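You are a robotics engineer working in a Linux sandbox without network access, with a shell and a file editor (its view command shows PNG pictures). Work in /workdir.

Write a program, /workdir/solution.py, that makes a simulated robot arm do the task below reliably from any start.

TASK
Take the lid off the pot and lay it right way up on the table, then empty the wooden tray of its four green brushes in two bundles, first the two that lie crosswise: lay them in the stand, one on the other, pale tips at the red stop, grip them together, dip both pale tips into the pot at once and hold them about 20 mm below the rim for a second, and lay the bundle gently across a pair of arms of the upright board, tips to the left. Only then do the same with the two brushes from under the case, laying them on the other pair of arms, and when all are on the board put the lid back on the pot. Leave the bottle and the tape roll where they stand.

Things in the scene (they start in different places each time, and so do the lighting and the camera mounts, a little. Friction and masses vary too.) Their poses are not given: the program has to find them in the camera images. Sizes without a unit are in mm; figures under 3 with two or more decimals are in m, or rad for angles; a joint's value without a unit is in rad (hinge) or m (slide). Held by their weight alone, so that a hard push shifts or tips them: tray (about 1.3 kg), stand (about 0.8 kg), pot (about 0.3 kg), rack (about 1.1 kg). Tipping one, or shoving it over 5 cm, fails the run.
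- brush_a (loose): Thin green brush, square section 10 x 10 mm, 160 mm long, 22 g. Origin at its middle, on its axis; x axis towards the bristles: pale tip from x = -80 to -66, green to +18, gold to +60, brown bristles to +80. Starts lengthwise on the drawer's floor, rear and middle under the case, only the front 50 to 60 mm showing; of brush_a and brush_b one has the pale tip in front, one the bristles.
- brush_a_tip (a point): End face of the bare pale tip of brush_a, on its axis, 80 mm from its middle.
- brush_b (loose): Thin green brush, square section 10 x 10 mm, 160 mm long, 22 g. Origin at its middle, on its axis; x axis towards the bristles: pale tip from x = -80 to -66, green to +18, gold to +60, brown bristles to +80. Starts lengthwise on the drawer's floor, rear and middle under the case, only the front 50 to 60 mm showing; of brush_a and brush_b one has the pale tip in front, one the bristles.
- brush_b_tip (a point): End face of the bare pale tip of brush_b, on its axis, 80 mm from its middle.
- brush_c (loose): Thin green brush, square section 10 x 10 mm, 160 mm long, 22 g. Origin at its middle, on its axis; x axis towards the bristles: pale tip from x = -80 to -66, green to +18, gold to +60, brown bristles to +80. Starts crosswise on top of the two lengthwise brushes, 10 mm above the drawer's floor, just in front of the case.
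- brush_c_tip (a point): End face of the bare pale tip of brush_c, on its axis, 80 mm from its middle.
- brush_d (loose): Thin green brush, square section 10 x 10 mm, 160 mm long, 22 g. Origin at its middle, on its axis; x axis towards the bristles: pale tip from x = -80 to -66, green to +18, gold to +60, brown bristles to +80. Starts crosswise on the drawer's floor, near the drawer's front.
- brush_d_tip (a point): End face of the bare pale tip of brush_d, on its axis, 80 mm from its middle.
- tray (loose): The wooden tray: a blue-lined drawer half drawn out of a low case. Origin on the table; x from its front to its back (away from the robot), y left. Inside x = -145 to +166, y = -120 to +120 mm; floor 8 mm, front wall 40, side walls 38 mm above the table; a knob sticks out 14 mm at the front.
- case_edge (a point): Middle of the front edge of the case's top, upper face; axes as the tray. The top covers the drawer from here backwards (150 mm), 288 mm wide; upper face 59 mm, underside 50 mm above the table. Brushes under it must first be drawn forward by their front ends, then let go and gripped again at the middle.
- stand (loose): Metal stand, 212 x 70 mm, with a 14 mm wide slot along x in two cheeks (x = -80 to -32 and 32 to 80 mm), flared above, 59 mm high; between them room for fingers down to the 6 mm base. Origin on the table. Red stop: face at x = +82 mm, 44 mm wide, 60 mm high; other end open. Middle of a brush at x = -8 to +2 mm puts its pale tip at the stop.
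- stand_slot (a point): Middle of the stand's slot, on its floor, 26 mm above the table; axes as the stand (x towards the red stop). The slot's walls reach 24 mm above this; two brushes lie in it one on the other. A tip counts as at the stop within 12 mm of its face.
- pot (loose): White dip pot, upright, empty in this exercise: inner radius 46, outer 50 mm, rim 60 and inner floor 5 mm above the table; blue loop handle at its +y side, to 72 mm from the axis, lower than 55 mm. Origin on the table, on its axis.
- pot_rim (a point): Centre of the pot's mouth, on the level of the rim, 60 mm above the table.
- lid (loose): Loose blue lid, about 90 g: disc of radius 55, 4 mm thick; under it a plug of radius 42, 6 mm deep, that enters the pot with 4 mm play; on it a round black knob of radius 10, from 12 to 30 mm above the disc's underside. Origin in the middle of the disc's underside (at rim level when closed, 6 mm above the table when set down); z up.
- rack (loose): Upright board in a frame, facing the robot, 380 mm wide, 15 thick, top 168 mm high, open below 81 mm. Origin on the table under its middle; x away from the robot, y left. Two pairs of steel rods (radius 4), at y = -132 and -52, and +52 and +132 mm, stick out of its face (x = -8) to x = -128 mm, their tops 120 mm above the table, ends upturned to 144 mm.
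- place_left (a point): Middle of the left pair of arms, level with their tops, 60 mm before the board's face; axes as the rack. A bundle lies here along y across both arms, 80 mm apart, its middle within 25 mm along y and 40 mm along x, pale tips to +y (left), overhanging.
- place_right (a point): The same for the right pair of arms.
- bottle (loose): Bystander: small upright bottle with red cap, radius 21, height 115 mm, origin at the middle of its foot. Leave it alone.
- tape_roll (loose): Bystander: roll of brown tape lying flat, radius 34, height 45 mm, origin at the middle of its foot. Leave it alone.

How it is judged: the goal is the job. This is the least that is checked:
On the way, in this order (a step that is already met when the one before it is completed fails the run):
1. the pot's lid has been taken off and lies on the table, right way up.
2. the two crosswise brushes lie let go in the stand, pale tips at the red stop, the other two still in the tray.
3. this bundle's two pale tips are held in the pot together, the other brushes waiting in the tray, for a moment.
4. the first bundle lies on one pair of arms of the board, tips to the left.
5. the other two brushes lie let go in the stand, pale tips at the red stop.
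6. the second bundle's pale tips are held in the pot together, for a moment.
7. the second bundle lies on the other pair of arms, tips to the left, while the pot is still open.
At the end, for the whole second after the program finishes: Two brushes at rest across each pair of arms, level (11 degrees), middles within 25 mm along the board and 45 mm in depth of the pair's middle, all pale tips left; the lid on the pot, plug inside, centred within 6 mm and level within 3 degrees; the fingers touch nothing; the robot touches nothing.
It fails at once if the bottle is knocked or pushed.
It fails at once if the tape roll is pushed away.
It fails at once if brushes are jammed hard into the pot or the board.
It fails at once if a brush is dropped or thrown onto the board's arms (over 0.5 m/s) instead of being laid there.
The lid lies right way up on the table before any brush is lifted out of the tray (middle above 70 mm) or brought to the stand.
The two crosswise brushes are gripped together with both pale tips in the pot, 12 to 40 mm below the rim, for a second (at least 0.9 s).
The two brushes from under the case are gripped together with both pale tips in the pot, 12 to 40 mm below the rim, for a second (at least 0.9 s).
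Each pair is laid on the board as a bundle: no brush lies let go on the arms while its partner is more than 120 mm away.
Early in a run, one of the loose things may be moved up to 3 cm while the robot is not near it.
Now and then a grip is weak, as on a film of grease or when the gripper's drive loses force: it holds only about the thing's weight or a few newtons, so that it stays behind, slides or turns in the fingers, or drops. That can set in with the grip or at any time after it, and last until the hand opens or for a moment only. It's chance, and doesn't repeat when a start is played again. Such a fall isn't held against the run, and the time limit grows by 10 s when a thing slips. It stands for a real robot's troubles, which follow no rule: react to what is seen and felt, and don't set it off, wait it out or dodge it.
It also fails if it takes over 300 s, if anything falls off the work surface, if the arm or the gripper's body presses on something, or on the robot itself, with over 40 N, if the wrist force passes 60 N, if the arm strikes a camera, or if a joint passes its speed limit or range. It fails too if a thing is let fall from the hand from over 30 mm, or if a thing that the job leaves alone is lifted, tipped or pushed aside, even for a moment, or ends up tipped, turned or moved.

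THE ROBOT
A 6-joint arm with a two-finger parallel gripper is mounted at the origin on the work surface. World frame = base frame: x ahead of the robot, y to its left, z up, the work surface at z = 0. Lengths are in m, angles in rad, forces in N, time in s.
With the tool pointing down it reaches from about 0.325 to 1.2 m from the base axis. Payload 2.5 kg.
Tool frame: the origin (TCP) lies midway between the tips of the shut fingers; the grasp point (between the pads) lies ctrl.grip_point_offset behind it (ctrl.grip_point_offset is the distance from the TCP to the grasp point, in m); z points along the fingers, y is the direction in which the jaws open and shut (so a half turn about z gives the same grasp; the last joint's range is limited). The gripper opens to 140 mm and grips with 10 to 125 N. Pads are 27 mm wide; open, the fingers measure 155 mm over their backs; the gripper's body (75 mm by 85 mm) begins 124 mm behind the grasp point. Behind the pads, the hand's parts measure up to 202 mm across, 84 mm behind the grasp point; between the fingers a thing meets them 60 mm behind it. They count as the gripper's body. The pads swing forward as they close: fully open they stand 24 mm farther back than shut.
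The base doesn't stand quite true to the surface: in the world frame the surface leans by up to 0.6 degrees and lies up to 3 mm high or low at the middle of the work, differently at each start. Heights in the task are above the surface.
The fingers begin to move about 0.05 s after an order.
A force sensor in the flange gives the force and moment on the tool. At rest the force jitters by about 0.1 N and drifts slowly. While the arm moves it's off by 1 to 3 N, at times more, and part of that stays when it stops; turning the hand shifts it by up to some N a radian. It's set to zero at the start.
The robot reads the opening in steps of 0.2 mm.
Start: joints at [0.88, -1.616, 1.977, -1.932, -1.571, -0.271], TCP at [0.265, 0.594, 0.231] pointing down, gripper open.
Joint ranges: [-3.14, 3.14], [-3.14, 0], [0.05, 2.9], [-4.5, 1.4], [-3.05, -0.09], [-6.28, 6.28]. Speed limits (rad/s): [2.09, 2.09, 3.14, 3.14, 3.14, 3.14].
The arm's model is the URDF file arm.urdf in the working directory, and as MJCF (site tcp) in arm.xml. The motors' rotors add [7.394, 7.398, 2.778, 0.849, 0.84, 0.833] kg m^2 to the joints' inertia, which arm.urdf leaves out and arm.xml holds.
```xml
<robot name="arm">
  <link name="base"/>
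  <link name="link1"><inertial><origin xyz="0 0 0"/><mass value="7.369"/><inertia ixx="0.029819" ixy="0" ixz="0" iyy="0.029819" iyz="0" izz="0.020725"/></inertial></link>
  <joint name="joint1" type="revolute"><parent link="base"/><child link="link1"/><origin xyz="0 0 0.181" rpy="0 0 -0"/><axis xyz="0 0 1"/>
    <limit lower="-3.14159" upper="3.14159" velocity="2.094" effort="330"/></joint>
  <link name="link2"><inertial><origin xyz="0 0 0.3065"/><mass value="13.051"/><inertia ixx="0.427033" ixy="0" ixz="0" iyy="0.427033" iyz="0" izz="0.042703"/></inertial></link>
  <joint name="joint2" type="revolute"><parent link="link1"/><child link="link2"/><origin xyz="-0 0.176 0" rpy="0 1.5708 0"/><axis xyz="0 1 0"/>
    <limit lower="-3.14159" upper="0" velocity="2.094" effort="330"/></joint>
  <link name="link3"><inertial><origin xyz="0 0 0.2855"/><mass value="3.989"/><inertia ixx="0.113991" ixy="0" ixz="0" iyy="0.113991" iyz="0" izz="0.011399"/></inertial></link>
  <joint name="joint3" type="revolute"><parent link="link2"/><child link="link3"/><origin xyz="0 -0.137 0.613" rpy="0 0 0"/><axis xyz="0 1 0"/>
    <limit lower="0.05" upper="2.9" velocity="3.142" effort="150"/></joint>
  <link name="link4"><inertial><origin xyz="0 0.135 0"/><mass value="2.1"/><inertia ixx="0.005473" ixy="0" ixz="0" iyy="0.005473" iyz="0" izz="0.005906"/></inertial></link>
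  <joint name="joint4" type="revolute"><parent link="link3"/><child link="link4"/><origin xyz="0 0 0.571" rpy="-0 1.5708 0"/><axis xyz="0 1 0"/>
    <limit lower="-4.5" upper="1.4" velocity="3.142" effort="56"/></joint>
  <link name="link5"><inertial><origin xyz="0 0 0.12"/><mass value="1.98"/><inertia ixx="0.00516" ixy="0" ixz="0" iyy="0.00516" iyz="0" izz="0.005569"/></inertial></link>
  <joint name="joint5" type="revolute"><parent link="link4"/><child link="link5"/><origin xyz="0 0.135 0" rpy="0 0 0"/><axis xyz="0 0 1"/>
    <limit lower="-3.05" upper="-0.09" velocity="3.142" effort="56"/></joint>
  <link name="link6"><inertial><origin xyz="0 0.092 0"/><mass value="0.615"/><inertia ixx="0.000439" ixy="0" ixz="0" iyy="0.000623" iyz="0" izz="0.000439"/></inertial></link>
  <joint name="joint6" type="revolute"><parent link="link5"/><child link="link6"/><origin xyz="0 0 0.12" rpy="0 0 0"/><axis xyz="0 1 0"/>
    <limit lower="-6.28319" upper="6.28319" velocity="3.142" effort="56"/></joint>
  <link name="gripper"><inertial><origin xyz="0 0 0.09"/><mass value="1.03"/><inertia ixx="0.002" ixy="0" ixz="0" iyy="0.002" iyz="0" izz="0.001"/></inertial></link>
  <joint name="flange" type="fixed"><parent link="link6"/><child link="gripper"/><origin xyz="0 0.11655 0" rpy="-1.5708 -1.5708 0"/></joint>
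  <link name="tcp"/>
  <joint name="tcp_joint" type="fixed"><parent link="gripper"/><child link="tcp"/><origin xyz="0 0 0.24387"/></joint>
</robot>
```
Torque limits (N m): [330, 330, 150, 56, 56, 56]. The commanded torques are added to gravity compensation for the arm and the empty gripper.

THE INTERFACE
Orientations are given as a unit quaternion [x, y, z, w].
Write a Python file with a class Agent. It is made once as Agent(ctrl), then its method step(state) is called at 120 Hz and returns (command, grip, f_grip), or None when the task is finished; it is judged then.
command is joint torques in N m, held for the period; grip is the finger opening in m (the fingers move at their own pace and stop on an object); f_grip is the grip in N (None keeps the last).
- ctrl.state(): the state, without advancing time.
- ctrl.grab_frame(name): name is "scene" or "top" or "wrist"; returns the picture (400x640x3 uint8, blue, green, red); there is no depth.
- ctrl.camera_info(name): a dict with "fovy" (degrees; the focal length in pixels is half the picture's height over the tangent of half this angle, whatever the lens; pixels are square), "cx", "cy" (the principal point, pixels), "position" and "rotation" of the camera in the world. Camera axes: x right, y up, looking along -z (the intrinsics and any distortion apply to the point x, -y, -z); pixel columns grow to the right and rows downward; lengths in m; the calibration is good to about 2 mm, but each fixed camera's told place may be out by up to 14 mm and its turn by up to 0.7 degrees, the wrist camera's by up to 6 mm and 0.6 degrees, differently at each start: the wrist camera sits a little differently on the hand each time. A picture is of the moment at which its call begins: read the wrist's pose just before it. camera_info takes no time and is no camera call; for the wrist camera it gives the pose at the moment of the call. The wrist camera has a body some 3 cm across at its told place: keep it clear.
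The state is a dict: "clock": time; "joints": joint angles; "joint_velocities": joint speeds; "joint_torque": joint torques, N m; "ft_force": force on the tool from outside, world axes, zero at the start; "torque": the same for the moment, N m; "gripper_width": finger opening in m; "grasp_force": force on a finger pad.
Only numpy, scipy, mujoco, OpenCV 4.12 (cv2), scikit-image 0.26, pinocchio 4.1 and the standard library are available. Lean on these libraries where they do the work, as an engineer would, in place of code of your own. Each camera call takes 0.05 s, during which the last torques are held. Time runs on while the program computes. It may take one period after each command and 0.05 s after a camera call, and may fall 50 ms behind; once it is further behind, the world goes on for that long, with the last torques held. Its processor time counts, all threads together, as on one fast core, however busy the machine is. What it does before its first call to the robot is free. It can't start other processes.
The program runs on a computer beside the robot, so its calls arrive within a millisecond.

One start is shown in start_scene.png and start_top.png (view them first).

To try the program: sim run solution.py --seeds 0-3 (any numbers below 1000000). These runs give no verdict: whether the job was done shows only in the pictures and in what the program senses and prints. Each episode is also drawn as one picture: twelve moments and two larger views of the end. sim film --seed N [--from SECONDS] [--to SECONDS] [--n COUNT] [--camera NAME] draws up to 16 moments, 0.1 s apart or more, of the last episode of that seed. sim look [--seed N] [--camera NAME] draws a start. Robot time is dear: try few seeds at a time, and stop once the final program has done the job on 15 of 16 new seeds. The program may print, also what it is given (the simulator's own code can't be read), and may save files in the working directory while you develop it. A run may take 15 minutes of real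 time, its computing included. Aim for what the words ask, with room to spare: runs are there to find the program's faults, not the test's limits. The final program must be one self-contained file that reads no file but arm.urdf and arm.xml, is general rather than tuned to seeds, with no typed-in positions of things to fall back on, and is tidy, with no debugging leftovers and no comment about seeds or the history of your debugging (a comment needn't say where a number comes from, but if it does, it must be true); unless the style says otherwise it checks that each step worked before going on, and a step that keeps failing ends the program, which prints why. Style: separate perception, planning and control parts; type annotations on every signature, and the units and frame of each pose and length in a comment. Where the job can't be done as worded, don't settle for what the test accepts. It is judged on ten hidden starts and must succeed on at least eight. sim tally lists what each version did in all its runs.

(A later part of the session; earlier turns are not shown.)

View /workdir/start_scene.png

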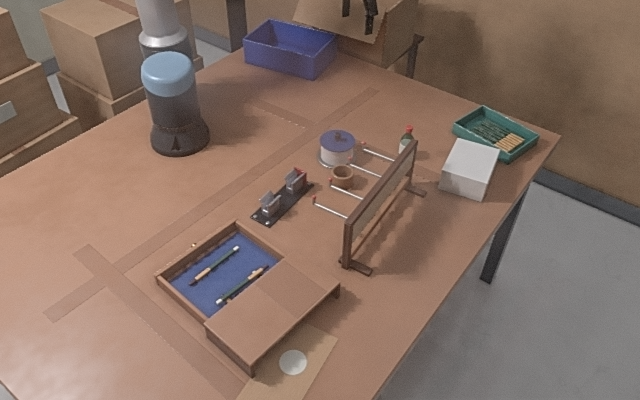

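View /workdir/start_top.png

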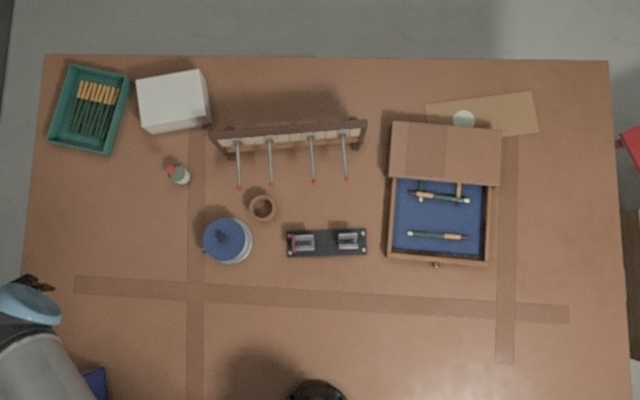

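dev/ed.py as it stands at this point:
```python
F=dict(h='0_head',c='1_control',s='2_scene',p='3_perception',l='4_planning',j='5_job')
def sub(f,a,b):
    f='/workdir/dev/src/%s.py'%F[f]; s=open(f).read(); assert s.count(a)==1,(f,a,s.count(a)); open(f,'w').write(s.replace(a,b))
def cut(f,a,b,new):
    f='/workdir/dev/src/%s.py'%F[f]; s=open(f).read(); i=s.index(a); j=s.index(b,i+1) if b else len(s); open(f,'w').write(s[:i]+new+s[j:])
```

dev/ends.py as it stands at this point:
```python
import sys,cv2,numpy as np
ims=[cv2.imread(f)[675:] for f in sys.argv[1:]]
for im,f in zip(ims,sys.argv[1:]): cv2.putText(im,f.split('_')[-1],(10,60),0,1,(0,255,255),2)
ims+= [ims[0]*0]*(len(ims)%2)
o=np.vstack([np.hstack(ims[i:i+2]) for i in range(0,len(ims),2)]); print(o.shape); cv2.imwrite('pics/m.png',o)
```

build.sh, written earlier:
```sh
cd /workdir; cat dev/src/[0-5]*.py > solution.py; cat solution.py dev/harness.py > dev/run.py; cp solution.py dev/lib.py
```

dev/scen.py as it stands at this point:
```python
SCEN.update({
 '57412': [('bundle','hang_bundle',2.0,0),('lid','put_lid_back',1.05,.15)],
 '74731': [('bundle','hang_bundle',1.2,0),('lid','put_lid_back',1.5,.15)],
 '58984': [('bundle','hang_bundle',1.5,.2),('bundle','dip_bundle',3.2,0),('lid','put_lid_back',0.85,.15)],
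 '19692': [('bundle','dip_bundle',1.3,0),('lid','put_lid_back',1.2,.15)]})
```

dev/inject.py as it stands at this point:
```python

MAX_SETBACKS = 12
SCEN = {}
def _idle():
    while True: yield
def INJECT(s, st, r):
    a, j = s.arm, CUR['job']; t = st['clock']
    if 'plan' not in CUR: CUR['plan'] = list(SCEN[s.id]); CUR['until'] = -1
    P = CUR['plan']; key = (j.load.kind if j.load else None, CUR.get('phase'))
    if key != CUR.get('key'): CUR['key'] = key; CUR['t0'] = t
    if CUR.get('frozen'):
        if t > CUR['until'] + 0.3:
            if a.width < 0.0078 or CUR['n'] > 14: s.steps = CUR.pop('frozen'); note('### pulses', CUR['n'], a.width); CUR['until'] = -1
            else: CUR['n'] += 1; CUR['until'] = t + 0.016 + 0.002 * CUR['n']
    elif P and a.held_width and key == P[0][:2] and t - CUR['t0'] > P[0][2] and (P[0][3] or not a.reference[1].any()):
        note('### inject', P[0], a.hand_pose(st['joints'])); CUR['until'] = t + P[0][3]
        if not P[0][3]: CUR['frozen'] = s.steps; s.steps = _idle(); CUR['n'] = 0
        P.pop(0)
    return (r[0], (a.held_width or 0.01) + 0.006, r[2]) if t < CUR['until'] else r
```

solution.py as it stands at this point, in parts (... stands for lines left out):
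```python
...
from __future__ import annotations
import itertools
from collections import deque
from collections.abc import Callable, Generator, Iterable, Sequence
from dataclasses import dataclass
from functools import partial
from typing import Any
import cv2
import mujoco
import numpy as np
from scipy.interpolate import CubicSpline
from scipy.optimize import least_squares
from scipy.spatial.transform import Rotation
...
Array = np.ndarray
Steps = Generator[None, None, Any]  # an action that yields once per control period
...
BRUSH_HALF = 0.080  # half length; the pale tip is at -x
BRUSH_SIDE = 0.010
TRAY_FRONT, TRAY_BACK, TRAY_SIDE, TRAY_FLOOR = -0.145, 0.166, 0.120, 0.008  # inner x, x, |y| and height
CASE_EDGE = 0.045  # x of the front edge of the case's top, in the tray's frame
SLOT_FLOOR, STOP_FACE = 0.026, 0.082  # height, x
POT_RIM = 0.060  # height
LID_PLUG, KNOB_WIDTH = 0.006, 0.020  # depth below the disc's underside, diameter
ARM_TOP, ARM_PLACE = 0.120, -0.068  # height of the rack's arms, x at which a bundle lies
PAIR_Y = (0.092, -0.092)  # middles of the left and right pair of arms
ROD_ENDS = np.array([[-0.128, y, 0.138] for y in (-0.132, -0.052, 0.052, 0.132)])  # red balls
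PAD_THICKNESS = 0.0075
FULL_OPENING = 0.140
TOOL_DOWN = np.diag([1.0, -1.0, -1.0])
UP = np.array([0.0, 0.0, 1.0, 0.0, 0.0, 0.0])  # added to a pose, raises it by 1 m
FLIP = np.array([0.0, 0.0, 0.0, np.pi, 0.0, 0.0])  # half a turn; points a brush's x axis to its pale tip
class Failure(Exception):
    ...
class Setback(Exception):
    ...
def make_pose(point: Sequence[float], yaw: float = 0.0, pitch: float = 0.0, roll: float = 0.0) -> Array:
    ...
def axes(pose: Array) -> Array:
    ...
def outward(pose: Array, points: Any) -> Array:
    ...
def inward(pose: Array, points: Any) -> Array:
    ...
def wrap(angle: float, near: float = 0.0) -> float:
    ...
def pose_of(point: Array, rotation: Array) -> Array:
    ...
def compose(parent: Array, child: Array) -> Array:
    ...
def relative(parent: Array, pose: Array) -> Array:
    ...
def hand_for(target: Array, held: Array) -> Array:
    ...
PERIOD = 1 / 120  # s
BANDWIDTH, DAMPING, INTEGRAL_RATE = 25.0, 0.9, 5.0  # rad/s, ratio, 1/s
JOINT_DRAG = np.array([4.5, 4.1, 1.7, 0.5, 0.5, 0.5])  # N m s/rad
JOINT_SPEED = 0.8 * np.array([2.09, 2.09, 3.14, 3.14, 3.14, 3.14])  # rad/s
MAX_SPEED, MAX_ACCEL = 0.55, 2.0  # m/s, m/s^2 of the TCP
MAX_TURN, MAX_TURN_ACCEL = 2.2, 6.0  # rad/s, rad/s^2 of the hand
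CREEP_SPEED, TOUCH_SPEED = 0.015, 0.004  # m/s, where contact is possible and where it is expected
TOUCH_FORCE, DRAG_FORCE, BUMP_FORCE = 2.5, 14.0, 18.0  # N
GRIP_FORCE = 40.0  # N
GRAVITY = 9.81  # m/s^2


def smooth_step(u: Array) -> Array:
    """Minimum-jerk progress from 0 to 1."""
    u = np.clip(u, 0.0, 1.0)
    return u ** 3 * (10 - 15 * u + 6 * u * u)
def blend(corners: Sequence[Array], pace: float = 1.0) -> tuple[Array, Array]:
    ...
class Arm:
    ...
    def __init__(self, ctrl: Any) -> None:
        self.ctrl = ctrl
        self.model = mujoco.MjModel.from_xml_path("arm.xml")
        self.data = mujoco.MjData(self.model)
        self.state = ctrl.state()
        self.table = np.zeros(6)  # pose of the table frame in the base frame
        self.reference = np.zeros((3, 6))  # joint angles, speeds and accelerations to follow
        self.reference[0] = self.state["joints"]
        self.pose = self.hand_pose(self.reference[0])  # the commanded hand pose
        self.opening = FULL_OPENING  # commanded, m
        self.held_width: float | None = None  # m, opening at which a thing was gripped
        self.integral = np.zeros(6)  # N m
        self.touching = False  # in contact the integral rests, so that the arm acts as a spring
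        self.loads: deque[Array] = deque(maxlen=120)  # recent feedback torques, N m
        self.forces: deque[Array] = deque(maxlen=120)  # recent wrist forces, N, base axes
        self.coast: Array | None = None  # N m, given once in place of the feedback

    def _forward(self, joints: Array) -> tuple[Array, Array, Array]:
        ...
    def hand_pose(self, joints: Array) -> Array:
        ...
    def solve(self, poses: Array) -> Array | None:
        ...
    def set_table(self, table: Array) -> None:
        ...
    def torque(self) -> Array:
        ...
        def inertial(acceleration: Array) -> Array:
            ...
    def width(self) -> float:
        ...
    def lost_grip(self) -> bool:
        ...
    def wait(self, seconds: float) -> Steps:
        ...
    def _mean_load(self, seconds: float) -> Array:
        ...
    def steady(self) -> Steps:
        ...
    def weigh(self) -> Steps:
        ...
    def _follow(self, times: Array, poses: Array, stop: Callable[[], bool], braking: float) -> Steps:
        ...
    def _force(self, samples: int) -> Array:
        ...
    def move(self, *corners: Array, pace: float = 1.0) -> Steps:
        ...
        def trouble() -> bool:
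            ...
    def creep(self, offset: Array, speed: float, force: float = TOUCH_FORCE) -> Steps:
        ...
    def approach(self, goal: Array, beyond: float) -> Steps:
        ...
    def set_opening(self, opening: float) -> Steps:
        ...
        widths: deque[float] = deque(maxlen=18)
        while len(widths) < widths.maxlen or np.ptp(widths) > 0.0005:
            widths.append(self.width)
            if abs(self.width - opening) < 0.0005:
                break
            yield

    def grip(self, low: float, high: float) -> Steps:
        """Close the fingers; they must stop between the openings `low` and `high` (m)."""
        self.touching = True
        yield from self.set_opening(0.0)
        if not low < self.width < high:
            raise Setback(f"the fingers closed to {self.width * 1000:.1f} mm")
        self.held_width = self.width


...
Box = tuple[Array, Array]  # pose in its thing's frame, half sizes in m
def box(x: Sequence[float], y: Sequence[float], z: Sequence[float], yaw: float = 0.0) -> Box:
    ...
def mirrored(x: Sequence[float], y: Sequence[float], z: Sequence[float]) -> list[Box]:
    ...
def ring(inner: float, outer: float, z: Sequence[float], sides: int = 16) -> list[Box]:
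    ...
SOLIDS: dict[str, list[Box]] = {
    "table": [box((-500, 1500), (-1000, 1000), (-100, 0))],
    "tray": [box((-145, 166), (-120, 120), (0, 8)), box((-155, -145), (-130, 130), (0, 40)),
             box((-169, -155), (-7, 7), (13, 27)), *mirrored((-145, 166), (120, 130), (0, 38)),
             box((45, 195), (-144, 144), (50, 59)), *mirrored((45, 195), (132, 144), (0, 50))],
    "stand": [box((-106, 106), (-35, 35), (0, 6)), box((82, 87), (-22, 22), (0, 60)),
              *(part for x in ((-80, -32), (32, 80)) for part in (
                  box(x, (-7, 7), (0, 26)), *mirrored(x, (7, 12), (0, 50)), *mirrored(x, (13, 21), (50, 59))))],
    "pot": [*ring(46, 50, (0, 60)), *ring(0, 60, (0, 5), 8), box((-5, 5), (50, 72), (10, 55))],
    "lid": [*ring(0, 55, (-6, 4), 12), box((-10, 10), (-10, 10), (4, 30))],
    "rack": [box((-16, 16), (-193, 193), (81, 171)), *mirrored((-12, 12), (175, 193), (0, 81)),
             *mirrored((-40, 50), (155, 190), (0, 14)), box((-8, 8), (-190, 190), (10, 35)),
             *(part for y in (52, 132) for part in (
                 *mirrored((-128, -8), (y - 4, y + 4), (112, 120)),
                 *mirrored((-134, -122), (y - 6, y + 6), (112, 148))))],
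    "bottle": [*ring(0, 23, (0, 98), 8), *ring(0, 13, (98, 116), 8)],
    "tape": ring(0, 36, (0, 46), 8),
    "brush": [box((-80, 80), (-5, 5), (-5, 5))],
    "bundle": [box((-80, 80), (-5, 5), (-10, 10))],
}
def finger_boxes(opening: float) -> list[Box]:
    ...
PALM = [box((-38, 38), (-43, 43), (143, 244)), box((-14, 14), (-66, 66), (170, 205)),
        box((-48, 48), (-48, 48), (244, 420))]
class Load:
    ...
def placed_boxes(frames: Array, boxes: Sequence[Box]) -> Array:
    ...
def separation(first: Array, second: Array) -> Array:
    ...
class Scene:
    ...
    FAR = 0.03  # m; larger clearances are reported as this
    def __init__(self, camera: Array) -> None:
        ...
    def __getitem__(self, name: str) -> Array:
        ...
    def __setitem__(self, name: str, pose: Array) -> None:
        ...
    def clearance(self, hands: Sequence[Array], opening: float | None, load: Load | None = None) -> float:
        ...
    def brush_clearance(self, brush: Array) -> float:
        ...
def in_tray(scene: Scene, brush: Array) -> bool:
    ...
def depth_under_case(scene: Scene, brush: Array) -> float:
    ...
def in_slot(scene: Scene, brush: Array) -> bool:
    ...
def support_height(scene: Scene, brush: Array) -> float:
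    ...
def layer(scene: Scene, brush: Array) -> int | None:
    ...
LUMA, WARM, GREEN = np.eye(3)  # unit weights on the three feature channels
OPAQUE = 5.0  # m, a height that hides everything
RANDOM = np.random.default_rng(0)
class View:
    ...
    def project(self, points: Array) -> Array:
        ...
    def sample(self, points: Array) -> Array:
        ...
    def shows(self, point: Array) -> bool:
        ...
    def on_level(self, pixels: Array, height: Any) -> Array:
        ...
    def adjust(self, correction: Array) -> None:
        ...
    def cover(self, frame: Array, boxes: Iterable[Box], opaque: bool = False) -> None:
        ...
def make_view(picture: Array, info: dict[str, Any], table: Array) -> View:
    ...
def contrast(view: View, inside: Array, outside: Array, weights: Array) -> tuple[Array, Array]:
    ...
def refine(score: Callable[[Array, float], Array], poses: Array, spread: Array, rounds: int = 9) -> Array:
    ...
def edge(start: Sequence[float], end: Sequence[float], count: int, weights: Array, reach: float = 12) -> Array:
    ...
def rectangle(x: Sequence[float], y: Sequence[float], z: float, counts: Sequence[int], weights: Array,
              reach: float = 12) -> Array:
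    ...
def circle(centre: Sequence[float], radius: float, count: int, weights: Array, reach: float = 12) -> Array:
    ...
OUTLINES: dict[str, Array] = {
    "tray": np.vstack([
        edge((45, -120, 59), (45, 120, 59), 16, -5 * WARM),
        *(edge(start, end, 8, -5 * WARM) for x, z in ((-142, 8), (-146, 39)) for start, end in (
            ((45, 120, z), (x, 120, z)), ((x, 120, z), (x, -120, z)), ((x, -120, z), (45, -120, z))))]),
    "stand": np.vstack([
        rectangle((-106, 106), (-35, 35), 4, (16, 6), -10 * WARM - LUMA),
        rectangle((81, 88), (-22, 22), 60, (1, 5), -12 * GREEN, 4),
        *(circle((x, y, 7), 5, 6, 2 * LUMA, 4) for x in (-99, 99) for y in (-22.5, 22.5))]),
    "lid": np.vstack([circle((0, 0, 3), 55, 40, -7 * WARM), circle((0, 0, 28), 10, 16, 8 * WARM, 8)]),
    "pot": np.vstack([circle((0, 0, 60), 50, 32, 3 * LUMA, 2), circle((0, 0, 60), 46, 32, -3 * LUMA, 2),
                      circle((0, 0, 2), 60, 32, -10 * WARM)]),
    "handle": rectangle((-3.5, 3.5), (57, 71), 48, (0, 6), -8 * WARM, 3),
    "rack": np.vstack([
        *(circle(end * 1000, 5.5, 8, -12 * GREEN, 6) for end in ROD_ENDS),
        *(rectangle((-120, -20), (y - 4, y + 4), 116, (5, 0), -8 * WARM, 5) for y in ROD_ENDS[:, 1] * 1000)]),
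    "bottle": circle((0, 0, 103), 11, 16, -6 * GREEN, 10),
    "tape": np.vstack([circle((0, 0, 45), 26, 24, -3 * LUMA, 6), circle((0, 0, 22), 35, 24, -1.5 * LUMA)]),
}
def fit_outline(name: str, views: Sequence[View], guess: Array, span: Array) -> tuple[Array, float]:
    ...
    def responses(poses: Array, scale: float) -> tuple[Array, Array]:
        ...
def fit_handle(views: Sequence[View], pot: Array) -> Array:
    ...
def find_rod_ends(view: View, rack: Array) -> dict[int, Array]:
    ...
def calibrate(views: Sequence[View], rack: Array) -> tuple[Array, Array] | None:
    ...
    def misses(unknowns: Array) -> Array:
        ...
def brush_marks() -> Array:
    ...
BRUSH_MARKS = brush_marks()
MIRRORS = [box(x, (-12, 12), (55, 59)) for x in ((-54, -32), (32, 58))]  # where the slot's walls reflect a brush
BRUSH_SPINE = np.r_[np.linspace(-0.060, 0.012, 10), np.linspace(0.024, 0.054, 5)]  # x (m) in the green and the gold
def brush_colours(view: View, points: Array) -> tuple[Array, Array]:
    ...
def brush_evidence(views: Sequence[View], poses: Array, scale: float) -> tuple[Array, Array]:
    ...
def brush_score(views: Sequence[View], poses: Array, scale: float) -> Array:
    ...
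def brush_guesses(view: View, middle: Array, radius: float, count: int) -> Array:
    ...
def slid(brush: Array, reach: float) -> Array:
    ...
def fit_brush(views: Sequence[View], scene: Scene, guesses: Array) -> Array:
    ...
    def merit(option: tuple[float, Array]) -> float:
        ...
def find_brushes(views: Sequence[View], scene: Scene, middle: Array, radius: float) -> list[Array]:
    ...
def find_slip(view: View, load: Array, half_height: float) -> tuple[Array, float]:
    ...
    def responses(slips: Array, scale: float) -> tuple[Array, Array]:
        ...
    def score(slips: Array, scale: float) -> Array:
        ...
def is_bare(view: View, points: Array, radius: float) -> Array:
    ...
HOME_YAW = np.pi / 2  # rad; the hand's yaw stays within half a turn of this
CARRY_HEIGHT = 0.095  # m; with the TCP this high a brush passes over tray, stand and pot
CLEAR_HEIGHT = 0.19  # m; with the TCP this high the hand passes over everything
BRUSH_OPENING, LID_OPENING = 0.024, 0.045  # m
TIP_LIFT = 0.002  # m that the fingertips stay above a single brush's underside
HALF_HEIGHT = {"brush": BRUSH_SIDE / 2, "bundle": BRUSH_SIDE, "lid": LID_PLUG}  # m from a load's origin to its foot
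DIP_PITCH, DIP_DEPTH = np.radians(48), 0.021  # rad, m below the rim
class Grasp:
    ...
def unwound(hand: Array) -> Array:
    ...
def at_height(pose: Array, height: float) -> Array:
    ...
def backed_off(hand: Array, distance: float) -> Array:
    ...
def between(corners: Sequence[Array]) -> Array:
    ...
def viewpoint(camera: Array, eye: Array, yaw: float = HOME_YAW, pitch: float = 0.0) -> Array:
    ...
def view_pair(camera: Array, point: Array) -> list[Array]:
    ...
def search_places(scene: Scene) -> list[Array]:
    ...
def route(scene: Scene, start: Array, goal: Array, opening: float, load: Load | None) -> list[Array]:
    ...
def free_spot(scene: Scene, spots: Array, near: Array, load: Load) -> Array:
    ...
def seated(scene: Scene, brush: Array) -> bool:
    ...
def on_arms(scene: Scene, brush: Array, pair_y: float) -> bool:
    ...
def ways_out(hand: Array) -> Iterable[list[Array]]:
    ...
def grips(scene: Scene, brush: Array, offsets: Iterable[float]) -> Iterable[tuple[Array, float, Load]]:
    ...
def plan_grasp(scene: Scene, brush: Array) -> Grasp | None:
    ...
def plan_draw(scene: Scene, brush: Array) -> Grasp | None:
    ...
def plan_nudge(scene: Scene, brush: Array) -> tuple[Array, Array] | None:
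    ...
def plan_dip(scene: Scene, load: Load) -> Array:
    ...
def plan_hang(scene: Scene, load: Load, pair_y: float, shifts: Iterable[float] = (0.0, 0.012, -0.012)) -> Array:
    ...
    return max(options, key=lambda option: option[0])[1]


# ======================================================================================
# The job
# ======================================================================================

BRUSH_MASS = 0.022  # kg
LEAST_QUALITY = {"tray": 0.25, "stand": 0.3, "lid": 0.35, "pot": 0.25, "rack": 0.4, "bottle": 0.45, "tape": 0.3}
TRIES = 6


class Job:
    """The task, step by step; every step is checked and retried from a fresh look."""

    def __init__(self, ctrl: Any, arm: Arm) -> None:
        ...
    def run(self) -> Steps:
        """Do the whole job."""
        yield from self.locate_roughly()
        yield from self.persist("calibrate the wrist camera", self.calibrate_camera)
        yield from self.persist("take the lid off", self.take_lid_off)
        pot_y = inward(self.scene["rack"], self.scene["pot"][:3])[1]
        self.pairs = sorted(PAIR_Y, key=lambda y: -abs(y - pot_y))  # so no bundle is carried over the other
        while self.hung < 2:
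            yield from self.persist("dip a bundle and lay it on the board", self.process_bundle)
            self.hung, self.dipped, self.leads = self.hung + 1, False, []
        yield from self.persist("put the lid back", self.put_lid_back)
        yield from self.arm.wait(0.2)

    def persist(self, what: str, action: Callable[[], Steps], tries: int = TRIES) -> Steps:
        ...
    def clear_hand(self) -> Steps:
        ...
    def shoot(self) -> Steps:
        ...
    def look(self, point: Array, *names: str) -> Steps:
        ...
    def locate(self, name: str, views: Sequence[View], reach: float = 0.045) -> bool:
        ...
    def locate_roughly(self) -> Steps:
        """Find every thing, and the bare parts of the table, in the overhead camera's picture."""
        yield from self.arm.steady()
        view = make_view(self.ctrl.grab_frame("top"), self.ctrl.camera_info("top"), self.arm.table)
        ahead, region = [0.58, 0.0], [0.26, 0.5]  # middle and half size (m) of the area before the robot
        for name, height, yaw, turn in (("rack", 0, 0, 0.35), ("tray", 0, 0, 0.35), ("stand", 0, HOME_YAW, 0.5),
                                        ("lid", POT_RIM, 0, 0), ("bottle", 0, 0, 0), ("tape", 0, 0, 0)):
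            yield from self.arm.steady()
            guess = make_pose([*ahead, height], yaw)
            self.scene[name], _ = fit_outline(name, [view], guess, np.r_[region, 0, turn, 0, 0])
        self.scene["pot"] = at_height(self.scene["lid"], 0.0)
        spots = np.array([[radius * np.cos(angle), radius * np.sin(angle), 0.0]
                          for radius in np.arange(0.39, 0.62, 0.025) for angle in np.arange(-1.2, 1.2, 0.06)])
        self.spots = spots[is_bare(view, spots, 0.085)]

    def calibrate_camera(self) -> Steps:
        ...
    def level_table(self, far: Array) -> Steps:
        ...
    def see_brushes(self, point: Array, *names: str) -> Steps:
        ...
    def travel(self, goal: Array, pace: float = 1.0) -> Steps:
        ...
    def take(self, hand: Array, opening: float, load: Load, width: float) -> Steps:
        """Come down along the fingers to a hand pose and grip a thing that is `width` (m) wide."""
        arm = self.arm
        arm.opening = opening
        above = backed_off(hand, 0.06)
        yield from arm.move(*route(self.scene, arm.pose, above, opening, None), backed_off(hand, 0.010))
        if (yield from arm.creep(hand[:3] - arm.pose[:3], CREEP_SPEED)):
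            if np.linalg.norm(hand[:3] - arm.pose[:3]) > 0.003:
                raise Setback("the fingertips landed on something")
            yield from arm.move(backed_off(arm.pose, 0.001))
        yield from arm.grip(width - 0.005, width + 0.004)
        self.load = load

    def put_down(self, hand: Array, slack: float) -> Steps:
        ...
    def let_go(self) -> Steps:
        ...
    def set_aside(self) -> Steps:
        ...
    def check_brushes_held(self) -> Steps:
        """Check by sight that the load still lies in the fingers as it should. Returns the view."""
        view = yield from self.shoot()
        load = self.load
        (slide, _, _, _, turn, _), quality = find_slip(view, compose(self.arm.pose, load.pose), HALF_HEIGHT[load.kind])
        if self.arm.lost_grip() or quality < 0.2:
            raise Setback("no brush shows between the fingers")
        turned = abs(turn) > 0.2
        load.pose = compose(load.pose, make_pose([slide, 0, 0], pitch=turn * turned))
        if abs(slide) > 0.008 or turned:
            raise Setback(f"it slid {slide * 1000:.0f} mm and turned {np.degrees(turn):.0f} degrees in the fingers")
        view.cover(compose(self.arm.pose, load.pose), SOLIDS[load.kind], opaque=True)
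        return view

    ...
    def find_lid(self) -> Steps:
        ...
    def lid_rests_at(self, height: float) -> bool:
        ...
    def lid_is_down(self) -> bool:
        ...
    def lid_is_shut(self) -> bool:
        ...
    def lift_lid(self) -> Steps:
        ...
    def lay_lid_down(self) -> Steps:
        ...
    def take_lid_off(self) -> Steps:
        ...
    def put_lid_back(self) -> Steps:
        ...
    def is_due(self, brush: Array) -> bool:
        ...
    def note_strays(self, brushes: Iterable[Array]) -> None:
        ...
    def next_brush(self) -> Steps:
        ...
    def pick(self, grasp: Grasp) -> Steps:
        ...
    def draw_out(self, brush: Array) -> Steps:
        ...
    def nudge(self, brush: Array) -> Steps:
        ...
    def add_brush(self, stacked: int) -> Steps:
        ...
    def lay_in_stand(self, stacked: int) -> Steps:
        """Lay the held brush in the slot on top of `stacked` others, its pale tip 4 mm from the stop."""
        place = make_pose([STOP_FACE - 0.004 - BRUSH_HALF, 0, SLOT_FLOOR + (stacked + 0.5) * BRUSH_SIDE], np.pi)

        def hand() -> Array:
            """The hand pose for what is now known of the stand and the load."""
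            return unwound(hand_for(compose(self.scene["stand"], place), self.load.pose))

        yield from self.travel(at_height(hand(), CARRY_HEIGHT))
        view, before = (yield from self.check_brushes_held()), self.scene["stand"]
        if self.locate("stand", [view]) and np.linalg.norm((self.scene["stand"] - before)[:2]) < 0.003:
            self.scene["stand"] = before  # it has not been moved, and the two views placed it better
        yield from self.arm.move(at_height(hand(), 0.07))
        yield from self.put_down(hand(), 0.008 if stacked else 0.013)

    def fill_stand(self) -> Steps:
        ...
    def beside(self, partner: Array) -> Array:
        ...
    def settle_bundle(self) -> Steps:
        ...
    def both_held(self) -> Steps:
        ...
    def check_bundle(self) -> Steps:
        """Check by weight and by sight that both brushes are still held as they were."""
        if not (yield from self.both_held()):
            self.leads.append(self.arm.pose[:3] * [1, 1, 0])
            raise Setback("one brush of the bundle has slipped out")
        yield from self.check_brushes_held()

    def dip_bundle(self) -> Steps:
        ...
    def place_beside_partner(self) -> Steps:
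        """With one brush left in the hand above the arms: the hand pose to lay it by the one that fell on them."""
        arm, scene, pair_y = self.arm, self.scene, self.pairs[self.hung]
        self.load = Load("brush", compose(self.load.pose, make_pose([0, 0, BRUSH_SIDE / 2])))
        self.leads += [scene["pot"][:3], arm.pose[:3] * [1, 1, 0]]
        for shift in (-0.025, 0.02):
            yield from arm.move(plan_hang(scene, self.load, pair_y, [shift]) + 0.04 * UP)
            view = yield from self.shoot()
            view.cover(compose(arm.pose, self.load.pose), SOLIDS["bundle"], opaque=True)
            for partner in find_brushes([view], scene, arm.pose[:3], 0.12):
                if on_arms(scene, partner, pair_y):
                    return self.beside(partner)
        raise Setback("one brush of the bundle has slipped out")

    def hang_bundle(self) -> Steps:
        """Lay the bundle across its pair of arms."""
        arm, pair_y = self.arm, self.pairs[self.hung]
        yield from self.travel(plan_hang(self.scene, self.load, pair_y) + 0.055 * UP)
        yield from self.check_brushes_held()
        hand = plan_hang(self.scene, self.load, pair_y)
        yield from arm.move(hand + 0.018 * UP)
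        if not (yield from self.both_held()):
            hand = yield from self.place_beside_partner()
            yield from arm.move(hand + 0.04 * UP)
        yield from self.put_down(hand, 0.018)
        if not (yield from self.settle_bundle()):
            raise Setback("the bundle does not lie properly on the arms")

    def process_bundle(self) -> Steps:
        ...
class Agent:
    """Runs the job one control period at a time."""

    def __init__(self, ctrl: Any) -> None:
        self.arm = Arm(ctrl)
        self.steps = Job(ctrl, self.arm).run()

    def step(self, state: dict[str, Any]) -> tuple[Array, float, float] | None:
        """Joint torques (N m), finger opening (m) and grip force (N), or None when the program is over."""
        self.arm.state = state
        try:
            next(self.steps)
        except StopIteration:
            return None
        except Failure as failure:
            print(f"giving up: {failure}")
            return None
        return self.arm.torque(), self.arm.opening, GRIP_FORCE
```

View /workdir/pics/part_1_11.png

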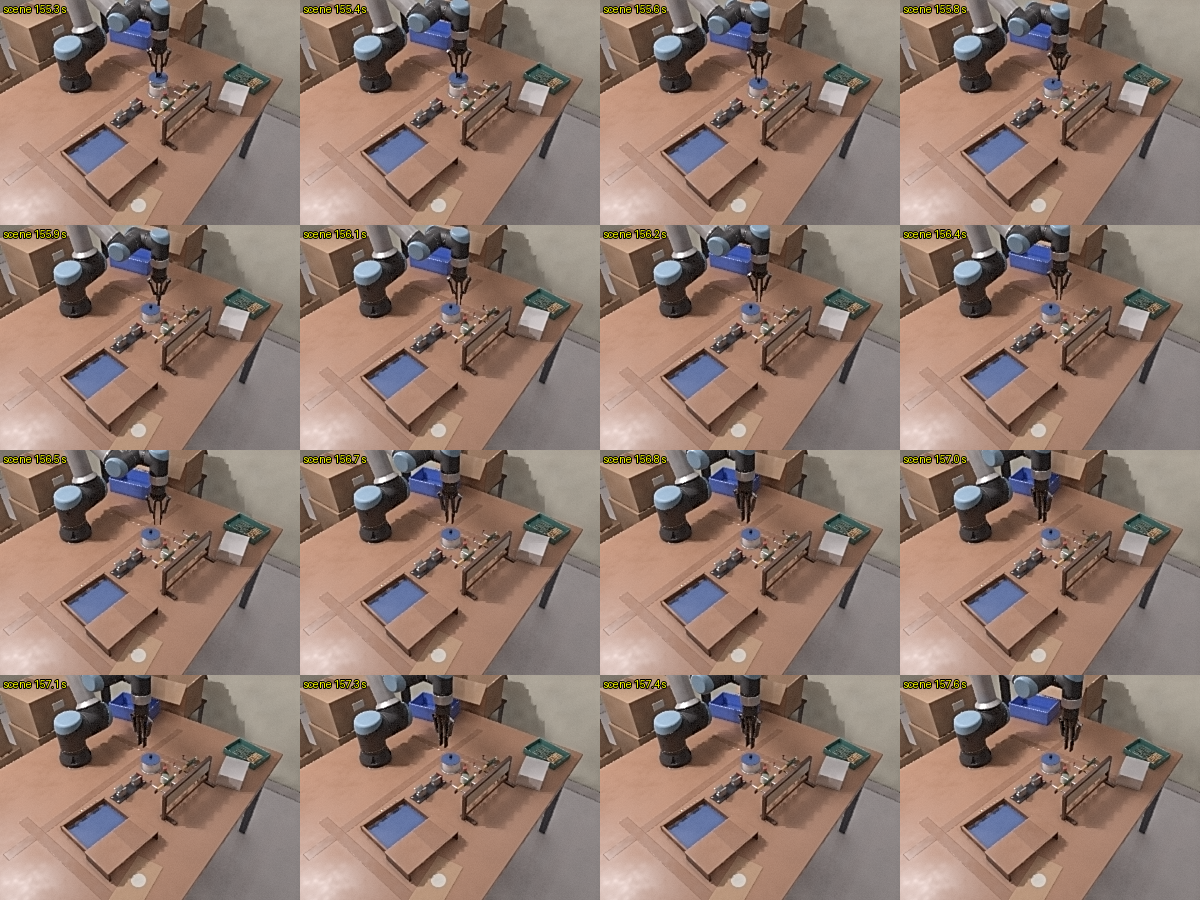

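```bash
cd /workdir && python3 - <<'E'
import sys; sys.path.insert(0,'dev')
from ed import *
sub('c','GRIP_FORCE = 40.0  # N\n','')
sub('c','''        self.held_width: float | None = None''','''        self.grip_force: float | None = None  # commanded, N
        self.held_width: float | None = None''')
sub('c','''    def grip(self, low: float, high: float) -> Steps:
        """Close the fingers; they must stop between the openings `low` and `high` (m)."""
        self.touching = True
''','''    def grip(self, low: float, high: float, force: float) -> Steps:
        """Close the fingers with `force` (N); they must stop between the openings `low` and `high` (m)."""
        self.touching, self.grip_force = True, force
''')
sub('j','arm.grip(width - 0.005, width + 0.004)','arm.grip(width - 0.005, width + 0.004, GRIP_FORCE[load.kind])')
sub('j','BRUSH_MASS = 0.022  # kg\n','BRUSH_MASS = 0.022  # kg\nGRIP_FORCE = {"brush": 40.0, "bundle": 40.0, "lid": 20.0}  # N; a hard pinch on the knob\'s edge would fling the lid\n')
sub('j','tuple[Array, float, float] | None:','tuple[Array, float, float | None] | None:')
sub('j','self.arm.opening, GRIP_FORCE','self.arm.opening, self.arm.grip_force')
sub('j','''        if not (yield from self.both_held()):
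            hand = yield from self.place_beside_partner()
            yield from arm.move(hand + 0.04 * UP)
        yield from self.put_down(hand, 0.018)
''','''        if (yield from self.both_held()):
            yield from self.put_down(hand, 0.018)
        else:
            hand = yield from self.place_beside_partner()
            yield from arm.move(hand + 0.055 * UP)
            yield from self.put_down(hand, 0.028)  # it may have slid down to the fingertips
''')
sub('j','plan_hang(scene, self.load, pair_y, [shift]) + 0.04 * UP','plan_hang(scene, self.load, pair_y, [shift]) + 0.055 * UP')
E
sh dev/build.sh
sed -i 's/a.width < 0.0078/a.width < 0.0073 or CUR["n"] >= 3/; s/^    if CUR.get(.frozen.):/    if not P and j.hung >= 1: CUR["stop"] = True\n&/' dev/inject.py
cat > dev/scen.py <<'E'
SCEN.update({
 '57412': [('bundle','hang_bundle',2.0,0)],
 '74731': [('bundle','hang_bundle',1.2,0)]})
E
cat dev/run.py dev/inject.py dev/scen.py > dev/runi.py; sim run dev/runi.py --seeds 10-11 | tee dev/out.txt; for i in 57412 74731; do echo == $i; grep grip dev/d/r_$i.txt | head -1; grep -A45 "### inject" dev/d/r_$i.txt | cut -c1-150 ; done; sim tally | tail -2
```

```text
seed 10: ran (90.99 s, 3.87 s of it while the program computed)
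  peaks (forces smoothed over 0.04 s; joint_speed as a share of its limit): {'wrist_N': 10.61, 'joint_speed': 0.8}
  printed:
    11.7 s: trying to calibrate the wrist camera: the views of the rack disagree
    harness stop
    id 57412 table [ 0.      0.      0.0053 -0.      0.0071  0.0037]
seed 11: ran (127.27 s, 4.42 s of it while the program computed)
  peaks (forces smoothed over 0.04 s; joint_speed as a share of its limit): {'wrist_N': 12.79, 'joint_speed': 0.8}
  printed:
    75.3 s: trying to dip a bundle and lay it on the board: it slid -0 mm and turned -17 degrees in the fingers
    harness stop
    id 74731 table [ 0.      0.     -0.0053  0.     -0.0042 -0.0033]
seed 10 drawn, picture: /workdir/pics/film_34_10.png
seed 11 drawn, picture: /workdir/pics/film_34_11.png
2 run
== 57412
33.62 [17] grip None [ 0.423   0.2367  0.069   1.5708 -0.      0.    ] w=18.5
82.01 [39] ### inject ('bundle', 'hang_bundle', 2.0, 0) [ 0.6421  0.0147  0.1343  1.4998  0.0001 -0.0002]
83.29 [39] ### pulses 3 0.007267999999999999
84.19 [39] weigh 0.0220527946728963 [0.642  0.0147 0.134  1.4998 0.     0.    ] w=7.3
84.19 [39] >> place_beside_partner
84.84 [40] fit_brush [ 0.6415  0.0148  0.125  -1.6369  0.    ] [37. 46.] cpu 0.06
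84.84 [40] fit_brush [ 0.7135 -0.0737  0.0827 -1.411   0.509 ] [ 5. 13.] cpu 0.02
84.84 [40] find_brushes 1 cpu 0.18
86.52 [40] creep True [0.6135 0.0167 0.1196 1.4998 0.     0.    ] w=7.3
87.12 [40] creep True [0.6135 0.0167 0.12   1.4998 0.     0.    ] w=7.3
87.60 [40] >> settle_bundle
89.08 [42] fit_outline rack [ 0.7172  0.1016  0.     -0.0751  0.      0.    ] q=0.76 cpu 0.05
89.08 [42] fit_outline bottle [0.5383 0.1406 0.     0.     0.     0.    ] q=0.85 cpu 0.01
89.24 [42] fit_brush [ 0.6419  0.0151  0.125  -1.6348  0.    ] [115. 142.] cpu 0.09
89.24 [42] fit_brush [ 0.6135  0.0171  0.125  -1.6416  0.    ] [110. 140.] cpu 0.10
89.24 [42] find_brushes 2 cpu 0.49
89.62 [42] >> process_bundle
== 74731
26.18 [10] grip None [ 0.4374  0.2342  0.069   1.5708  0.     -0.    ] w=18.5
73.69 [31] ### inject ('bundle', 'hang_bundle', 1.2, 0) [ 0.6288  0.0256  0.1713  1.502  -0.     -0.0003]
74.97 [31] ### pulses 3 0.007267999999999999
75.28 [32] find_slip [-0.      0.      0.      0.     -0.3031  0.    ] q=0.57 cpu 0.02
75.28 [32] !!! 75.3 s: trying to dip a bundle and lay it on the board: it slid -0 mm and turned -17 degrees in the fingers
75.28 [32] >> clear_hand
75.28 [32] >> set_aside
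75.28 [32] free_spot [0.4372 0.4325 0.    ] cpu 0.09
78.31 [32] creep True [ 0.4372  0.4367  0.021   1.5708 -0.3031 -0.    ] w=7.3
78.88 [32] creep True [ 0.4372  0.4367  0.0215  1.5708 -0.3031 -0.    ] w=7.3
79.35 [32] >> process_bundle
79.35 [32] >> settle_bundle
81.69 [34] fit_outline rack [ 0.7017  0.1129  0.     -0.0651  0.      0.    ] q=0.82 cpu 0.05
81.69 [34] fit_outline bottle [0.5496 0.1384 0.     0.     0.     0.    ] q=0.88 cpu 0.01
81.85 [34] fit_brush [ 0.6301  0.0255  0.125  -1.6523  0.    ] [116. 142.] cpu 0.10
81.85 [34] find_brushes 1 cpu 0.37
83.46 [36] fit_outline stand [ 0.4271 -0.0177  0.      1.5138  0.      0.    ] q=0.77 cpu 0.03
83.62 [36] find_brushes 0 cpu 0.03
83.72 [36] >> add_brush
85.12 [38] fit_outline bottle [0.5495 0.1384 0.     0.     0.     0.    ] q=0.88 cpu 0.01
85.28 [38] fit_brush [ 0.6301  0.0254  0.125  -1.6521  0.    ] [116. 142.] cpu 0.10
85.28 [38] find_brushes 1 cpu 0.35
85.56 [38] plan_grasp (array([0.6301, 0.0254, 0.122 , 1.4895, 0.    , 0.    ]), 0.024, np.float64(-5.551115123125783e-17), 1) cpu 0.01
87.42 [38] creep False [0.6301 0.0254 0.122  1.4895 0.     0.    ] w=24.0
87.70 [38] grip None [0.6301 0.0254 0.122  1.4895 0.     0.    ] w=7.1
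88.08 [38] >> lay_in_stand
89.69 [39] find_slip [-0.0001  0.      0.      0.      0.001   0.    ] q=0.74 cpu 0.02
89.69 [39] fit_outline stand [ 0.4272 -0.0178  0.      1.5172  0.      0.    ] q=0.91 cpu 0.02
91.29 [39] creep False [ 0.427  -0.0198  0.03    1.5138  0.      0.    ] w=7.1
91.91 [39] creep True [ 0.427  -0.0198  0.0282  1.5138  0.      0.    ] w=7.1
93.95 [41] fit_outline stand [ 0.4271 -0.0178  0.      1.5141  0.      0.    ] q=0.77 cpu 0.06
94.11 [41] fit_brush [ 0.4262 -0.0206  0.031  -1.6275  0.    ] [51. 82.] cpu 0.10
94.11 [41] fit_brush [ 0.4291 -0.0101  0.031  -1.6275  0.    ] [1. 1.] cpu 0.09
94.11 [41] find_brushes 1 cpu 0.43
94.43 [41] >> add_brush
96.43 [43] fit_outline tape [0.6146 0.3462 0.     0.     0.     0.    ] q=0.47 cpu 0.02
96.59 [43] fit_brush [ 0.4376  0.4357  0.005  -1.558   0.    ] [120. 146.] cpu 0.09
96.59 [43] find_brushes 1 cpu 0.31
96.86 [43] plan_grasp (array([0.4376, 0.4357, 0.002 , 1.5836, 0.    , 0.    ]), 0.024, np.float64(-5.551115123125783e-17), 1) cpu 0.01
99.12 [43] creep False [0.4376 0.4357 0.002  1.5836 0.     0.    ] w=24.0
99.40 [43] grip None [0.4376 0.4357 0.002  1.5836 0.     0.    ] w=7.3
99.93 [43] >> lay_in_stand
101.81 [44] find_slip [-0.0003  0.      0.      0.      0.      0.    ] q=0.51 cpu 0.02
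101.81 [44] fit_outline stand [ 0.4272 -0.018   0.      1.5187  0.      0.    ] q=0.91 cpu 0.03
103.04 [44] creep False [ 0.427  -0.0201  0.04    1.5141  0.      0.    ] w=7.3
103.69 [44] creep True [ 0.427  -0.0201  0.038   1.5141  0.      0.    ] w=7.3
105.70 [46] fit_outline stand [ 0.427  -0.0177  0.      1.5125  0.      0.    ] q=0.78 cpu 0.03
version 14, dev/runi.py: 2 runs, on seeds 10-11; peak wrist force 13 N, highest fall 22 mm, largest shift of a thing to be left alone 0 mm
The program as it stands hasn't run.
```

```bash
cd /workdir && python3 - <<'E'
import sys; sys.path.insert(0,'dev')
from ed import *
cut('j','''        yield from self.check_brushes_held()
        hand = plan_hang(self.scene, self.load, pair_y)''','''        else:
            hand = yield from self.place_beside_partner()''','''        if (yield from self.both_held()):
            yield from self.check_brushes_held()
            yield from self.put_down(plan_hang(self.scene, self.load, pair_y), 0.018)
''')
sub('j','''        load.pose = compose(load.pose, make_pose([slide, 0, 0], pitch=turn * turned))
''','''        pitch = turned * (turn + 0.15 * (turn < 0))  # sinking between the pads also looks like a downward turn
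        load.pose = compose(load.pose, make_pose([slide, 0, 0], pitch=pitch))
''')
E
sh dev/build.sh; awk 'length>120{print FILENAME": "FNR": "length}' solution.py; sed -n '/def hang_bundle/,/def process_bundle/p;/def check_brushes_held/,/---- the lid/p' solution.py
python3 - <<'E'
import ast,re,collections
src=open('/workdir/solution.py').read(); t=ast.parse(src)
words=collections.Counter(re.findall(r'\w+',src))
for n in ast.walk(t):
    if isinstance(n,(ast.FunctionDef,ast.ClassDef)):
        if words[n.name]<2 and not n.name.startswith('__'): print('unused def',n.name)
    if isinstance(n,ast.FunctionDef):
        if n.returns is None or any(a.annotation is None and a.arg!='self' for a in n.args.args+([n.args.vararg] if n.args.vararg else [])): print('annot',n.name)
        if not ast.get_docstring(n): print('nodoc',n.name,n.lineno)
    if isinstance(n,ast.Name) and isinstance(n.ctx,ast.Store) and words[n.id]<2: print('unused',n.id)
    if isinstance(n,(ast.Import,ast.ImportFrom)):
        for a in n.names:
            if words[(a.asname or a.name)]<2: print('unused import',a.name)
print(len(src.splitlines())); print(re.findall(r'.*(?:seed|debug|DEBUG).*',src))
E
```

```text
    def check_brushes_held(self) -> Steps:
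        """Check by sight that the load still lies in the fingers as it should. Returns the view."""
        view = yield from self.shoot()
        load = self.load
        (slide, _, _, _, turn, _), quality = find_slip(view, compose(self.arm.pose, load.pose), HALF_HEIGHT[load.kind])
        if self.arm.lost_grip() or quality < 0.2:
            raise Setback("no brush shows between the fingers")
        turned = abs(turn) > 0.2
        pitch = turned * (turn + 0.15 * (turn < 0))  # sinking between the pads also looks like a downward turn
        load.pose = compose(load.pose, make_pose([slide, 0, 0], pitch=pitch))
        if abs(slide) > 0.008 or turned:
            raise Setback(f"it slid {slide * 1000:.0f} mm and turned {np.degrees(turn):.0f} degrees in the fingers")
        view.cover(compose(self.arm.pose, load.pose), SOLIDS[load.kind], opaque=True)
        return view

    # ---- the lid
    def hang_bundle(self) -> Steps:
        """Lay the bundle across its pair of arms."""
        arm, pair_y = self.arm, self.pairs[self.hung]
        yield from self.travel(plan_hang(self.scene, self.load, pair_y) + 0.055 * UP)
        if (yield from self.both_held()):
            yield from self.check_brushes_held()
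            yield from self.put_down(plan_hang(self.scene, self.load, pair_y), 0.018)
        else:
            hand = yield from self.place_beside_partner()
            yield from arm.move(hand + 0.055 * UP)
            yield from self.put_down(hand, 0.028)  # it may have slid down to the fingertips
        if not (yield from self.settle_bundle()):
            raise Setback("the bundle does not lie properly on the arms")

    def process_bundle(self) -> Steps:
unused import annotations
unused def Agent
nodoc __init__ 150
nodoc __init__ 1094
nodoc __init__ 1614
1628
[]
```

```bash
cd /workdir && python3 - <<'E'
import sys; sys.path.insert(0,'dev')
from ed import *
sub('j','''            self.scene[name], _ = fit_outline(name, [view], guess, np.r_[region, 0, turn, 0, 0])
''','''            self.scene[name], quality = fit_outline(name, [view], guess, np.r_[region, 0, turn, 0, 0])
            if quality < 0.5 * LEAST_QUALITY[name]:
                raise Setback(f"the {name} is not to be seen")
''')
sub('j','''        yield from self.locate_roughly()
''','''        yield from self.persist("find the things from above", self.locate_roughly)
''')
E
sh dev/build.sh; md5sum solution.py; sim run solution.py --seeds 100-103; python3 dev/ends.py $(ls -t pics/film_*_10[0-3].png | head -4 | sort)
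```

View /workdir/pics/m.png

```text
4ce00d0471dedf7cdfed9cde95621c04  solution.py
seed 100: ran (160.92 s, 5.28 s of it while the program computed)
  peaks (forces smoothed over 0.04 s; joint_speed as a share of its limit): {'wrist_N': 11.89, 'joint_speed': 0.8}
seed 101: ran (177.31 s, 6.05 s of it while the program computed)
  peaks (forces smoothed over 0.04 s; joint_speed as a share of its limit): {'wrist_N': 8.59, 'joint_speed': 0.81}
  printed:
    67.0 s: trying to dip a bundle and lay it on the board: one brush of the bundle has slipped out
seed 102: ran (165.59 s, 5.42 s of it while the program computed)
  peaks (forces smoothed over 0.04 s; joint_speed as a share of its limit): {'wrist_N': 9.71, 'joint_speed': 0.81}
  printed:
    27.8 s: trying to take the lid off: it slipped out of the fingers
seed 103: ran (181.97 s, 5.86 s of it while the program computed)
  peaks (forces smoothed over 0.04 s; joint_speed as a share of its limit): {'wrist_N': 13.14, 'joint_speed': 0.81}
  printed:
    12.0 s: trying to calibrate the wrist camera: the views of the rack disagree
    51.5 s: trying to lay two brushes in the stand: it slipped out of the fingers
seed 100 drawn, picture: /workdir/pics/film_38_100.png
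seed 101 drawn, picture: /workdir/pics/film_38_101.png
seed 102 drawn, picture: /workdir/pics/film_38_102.png
seed 103 drawn, picture: /workdir/pics/film_38_103.png
4 run
(900, 2400, 3)
```

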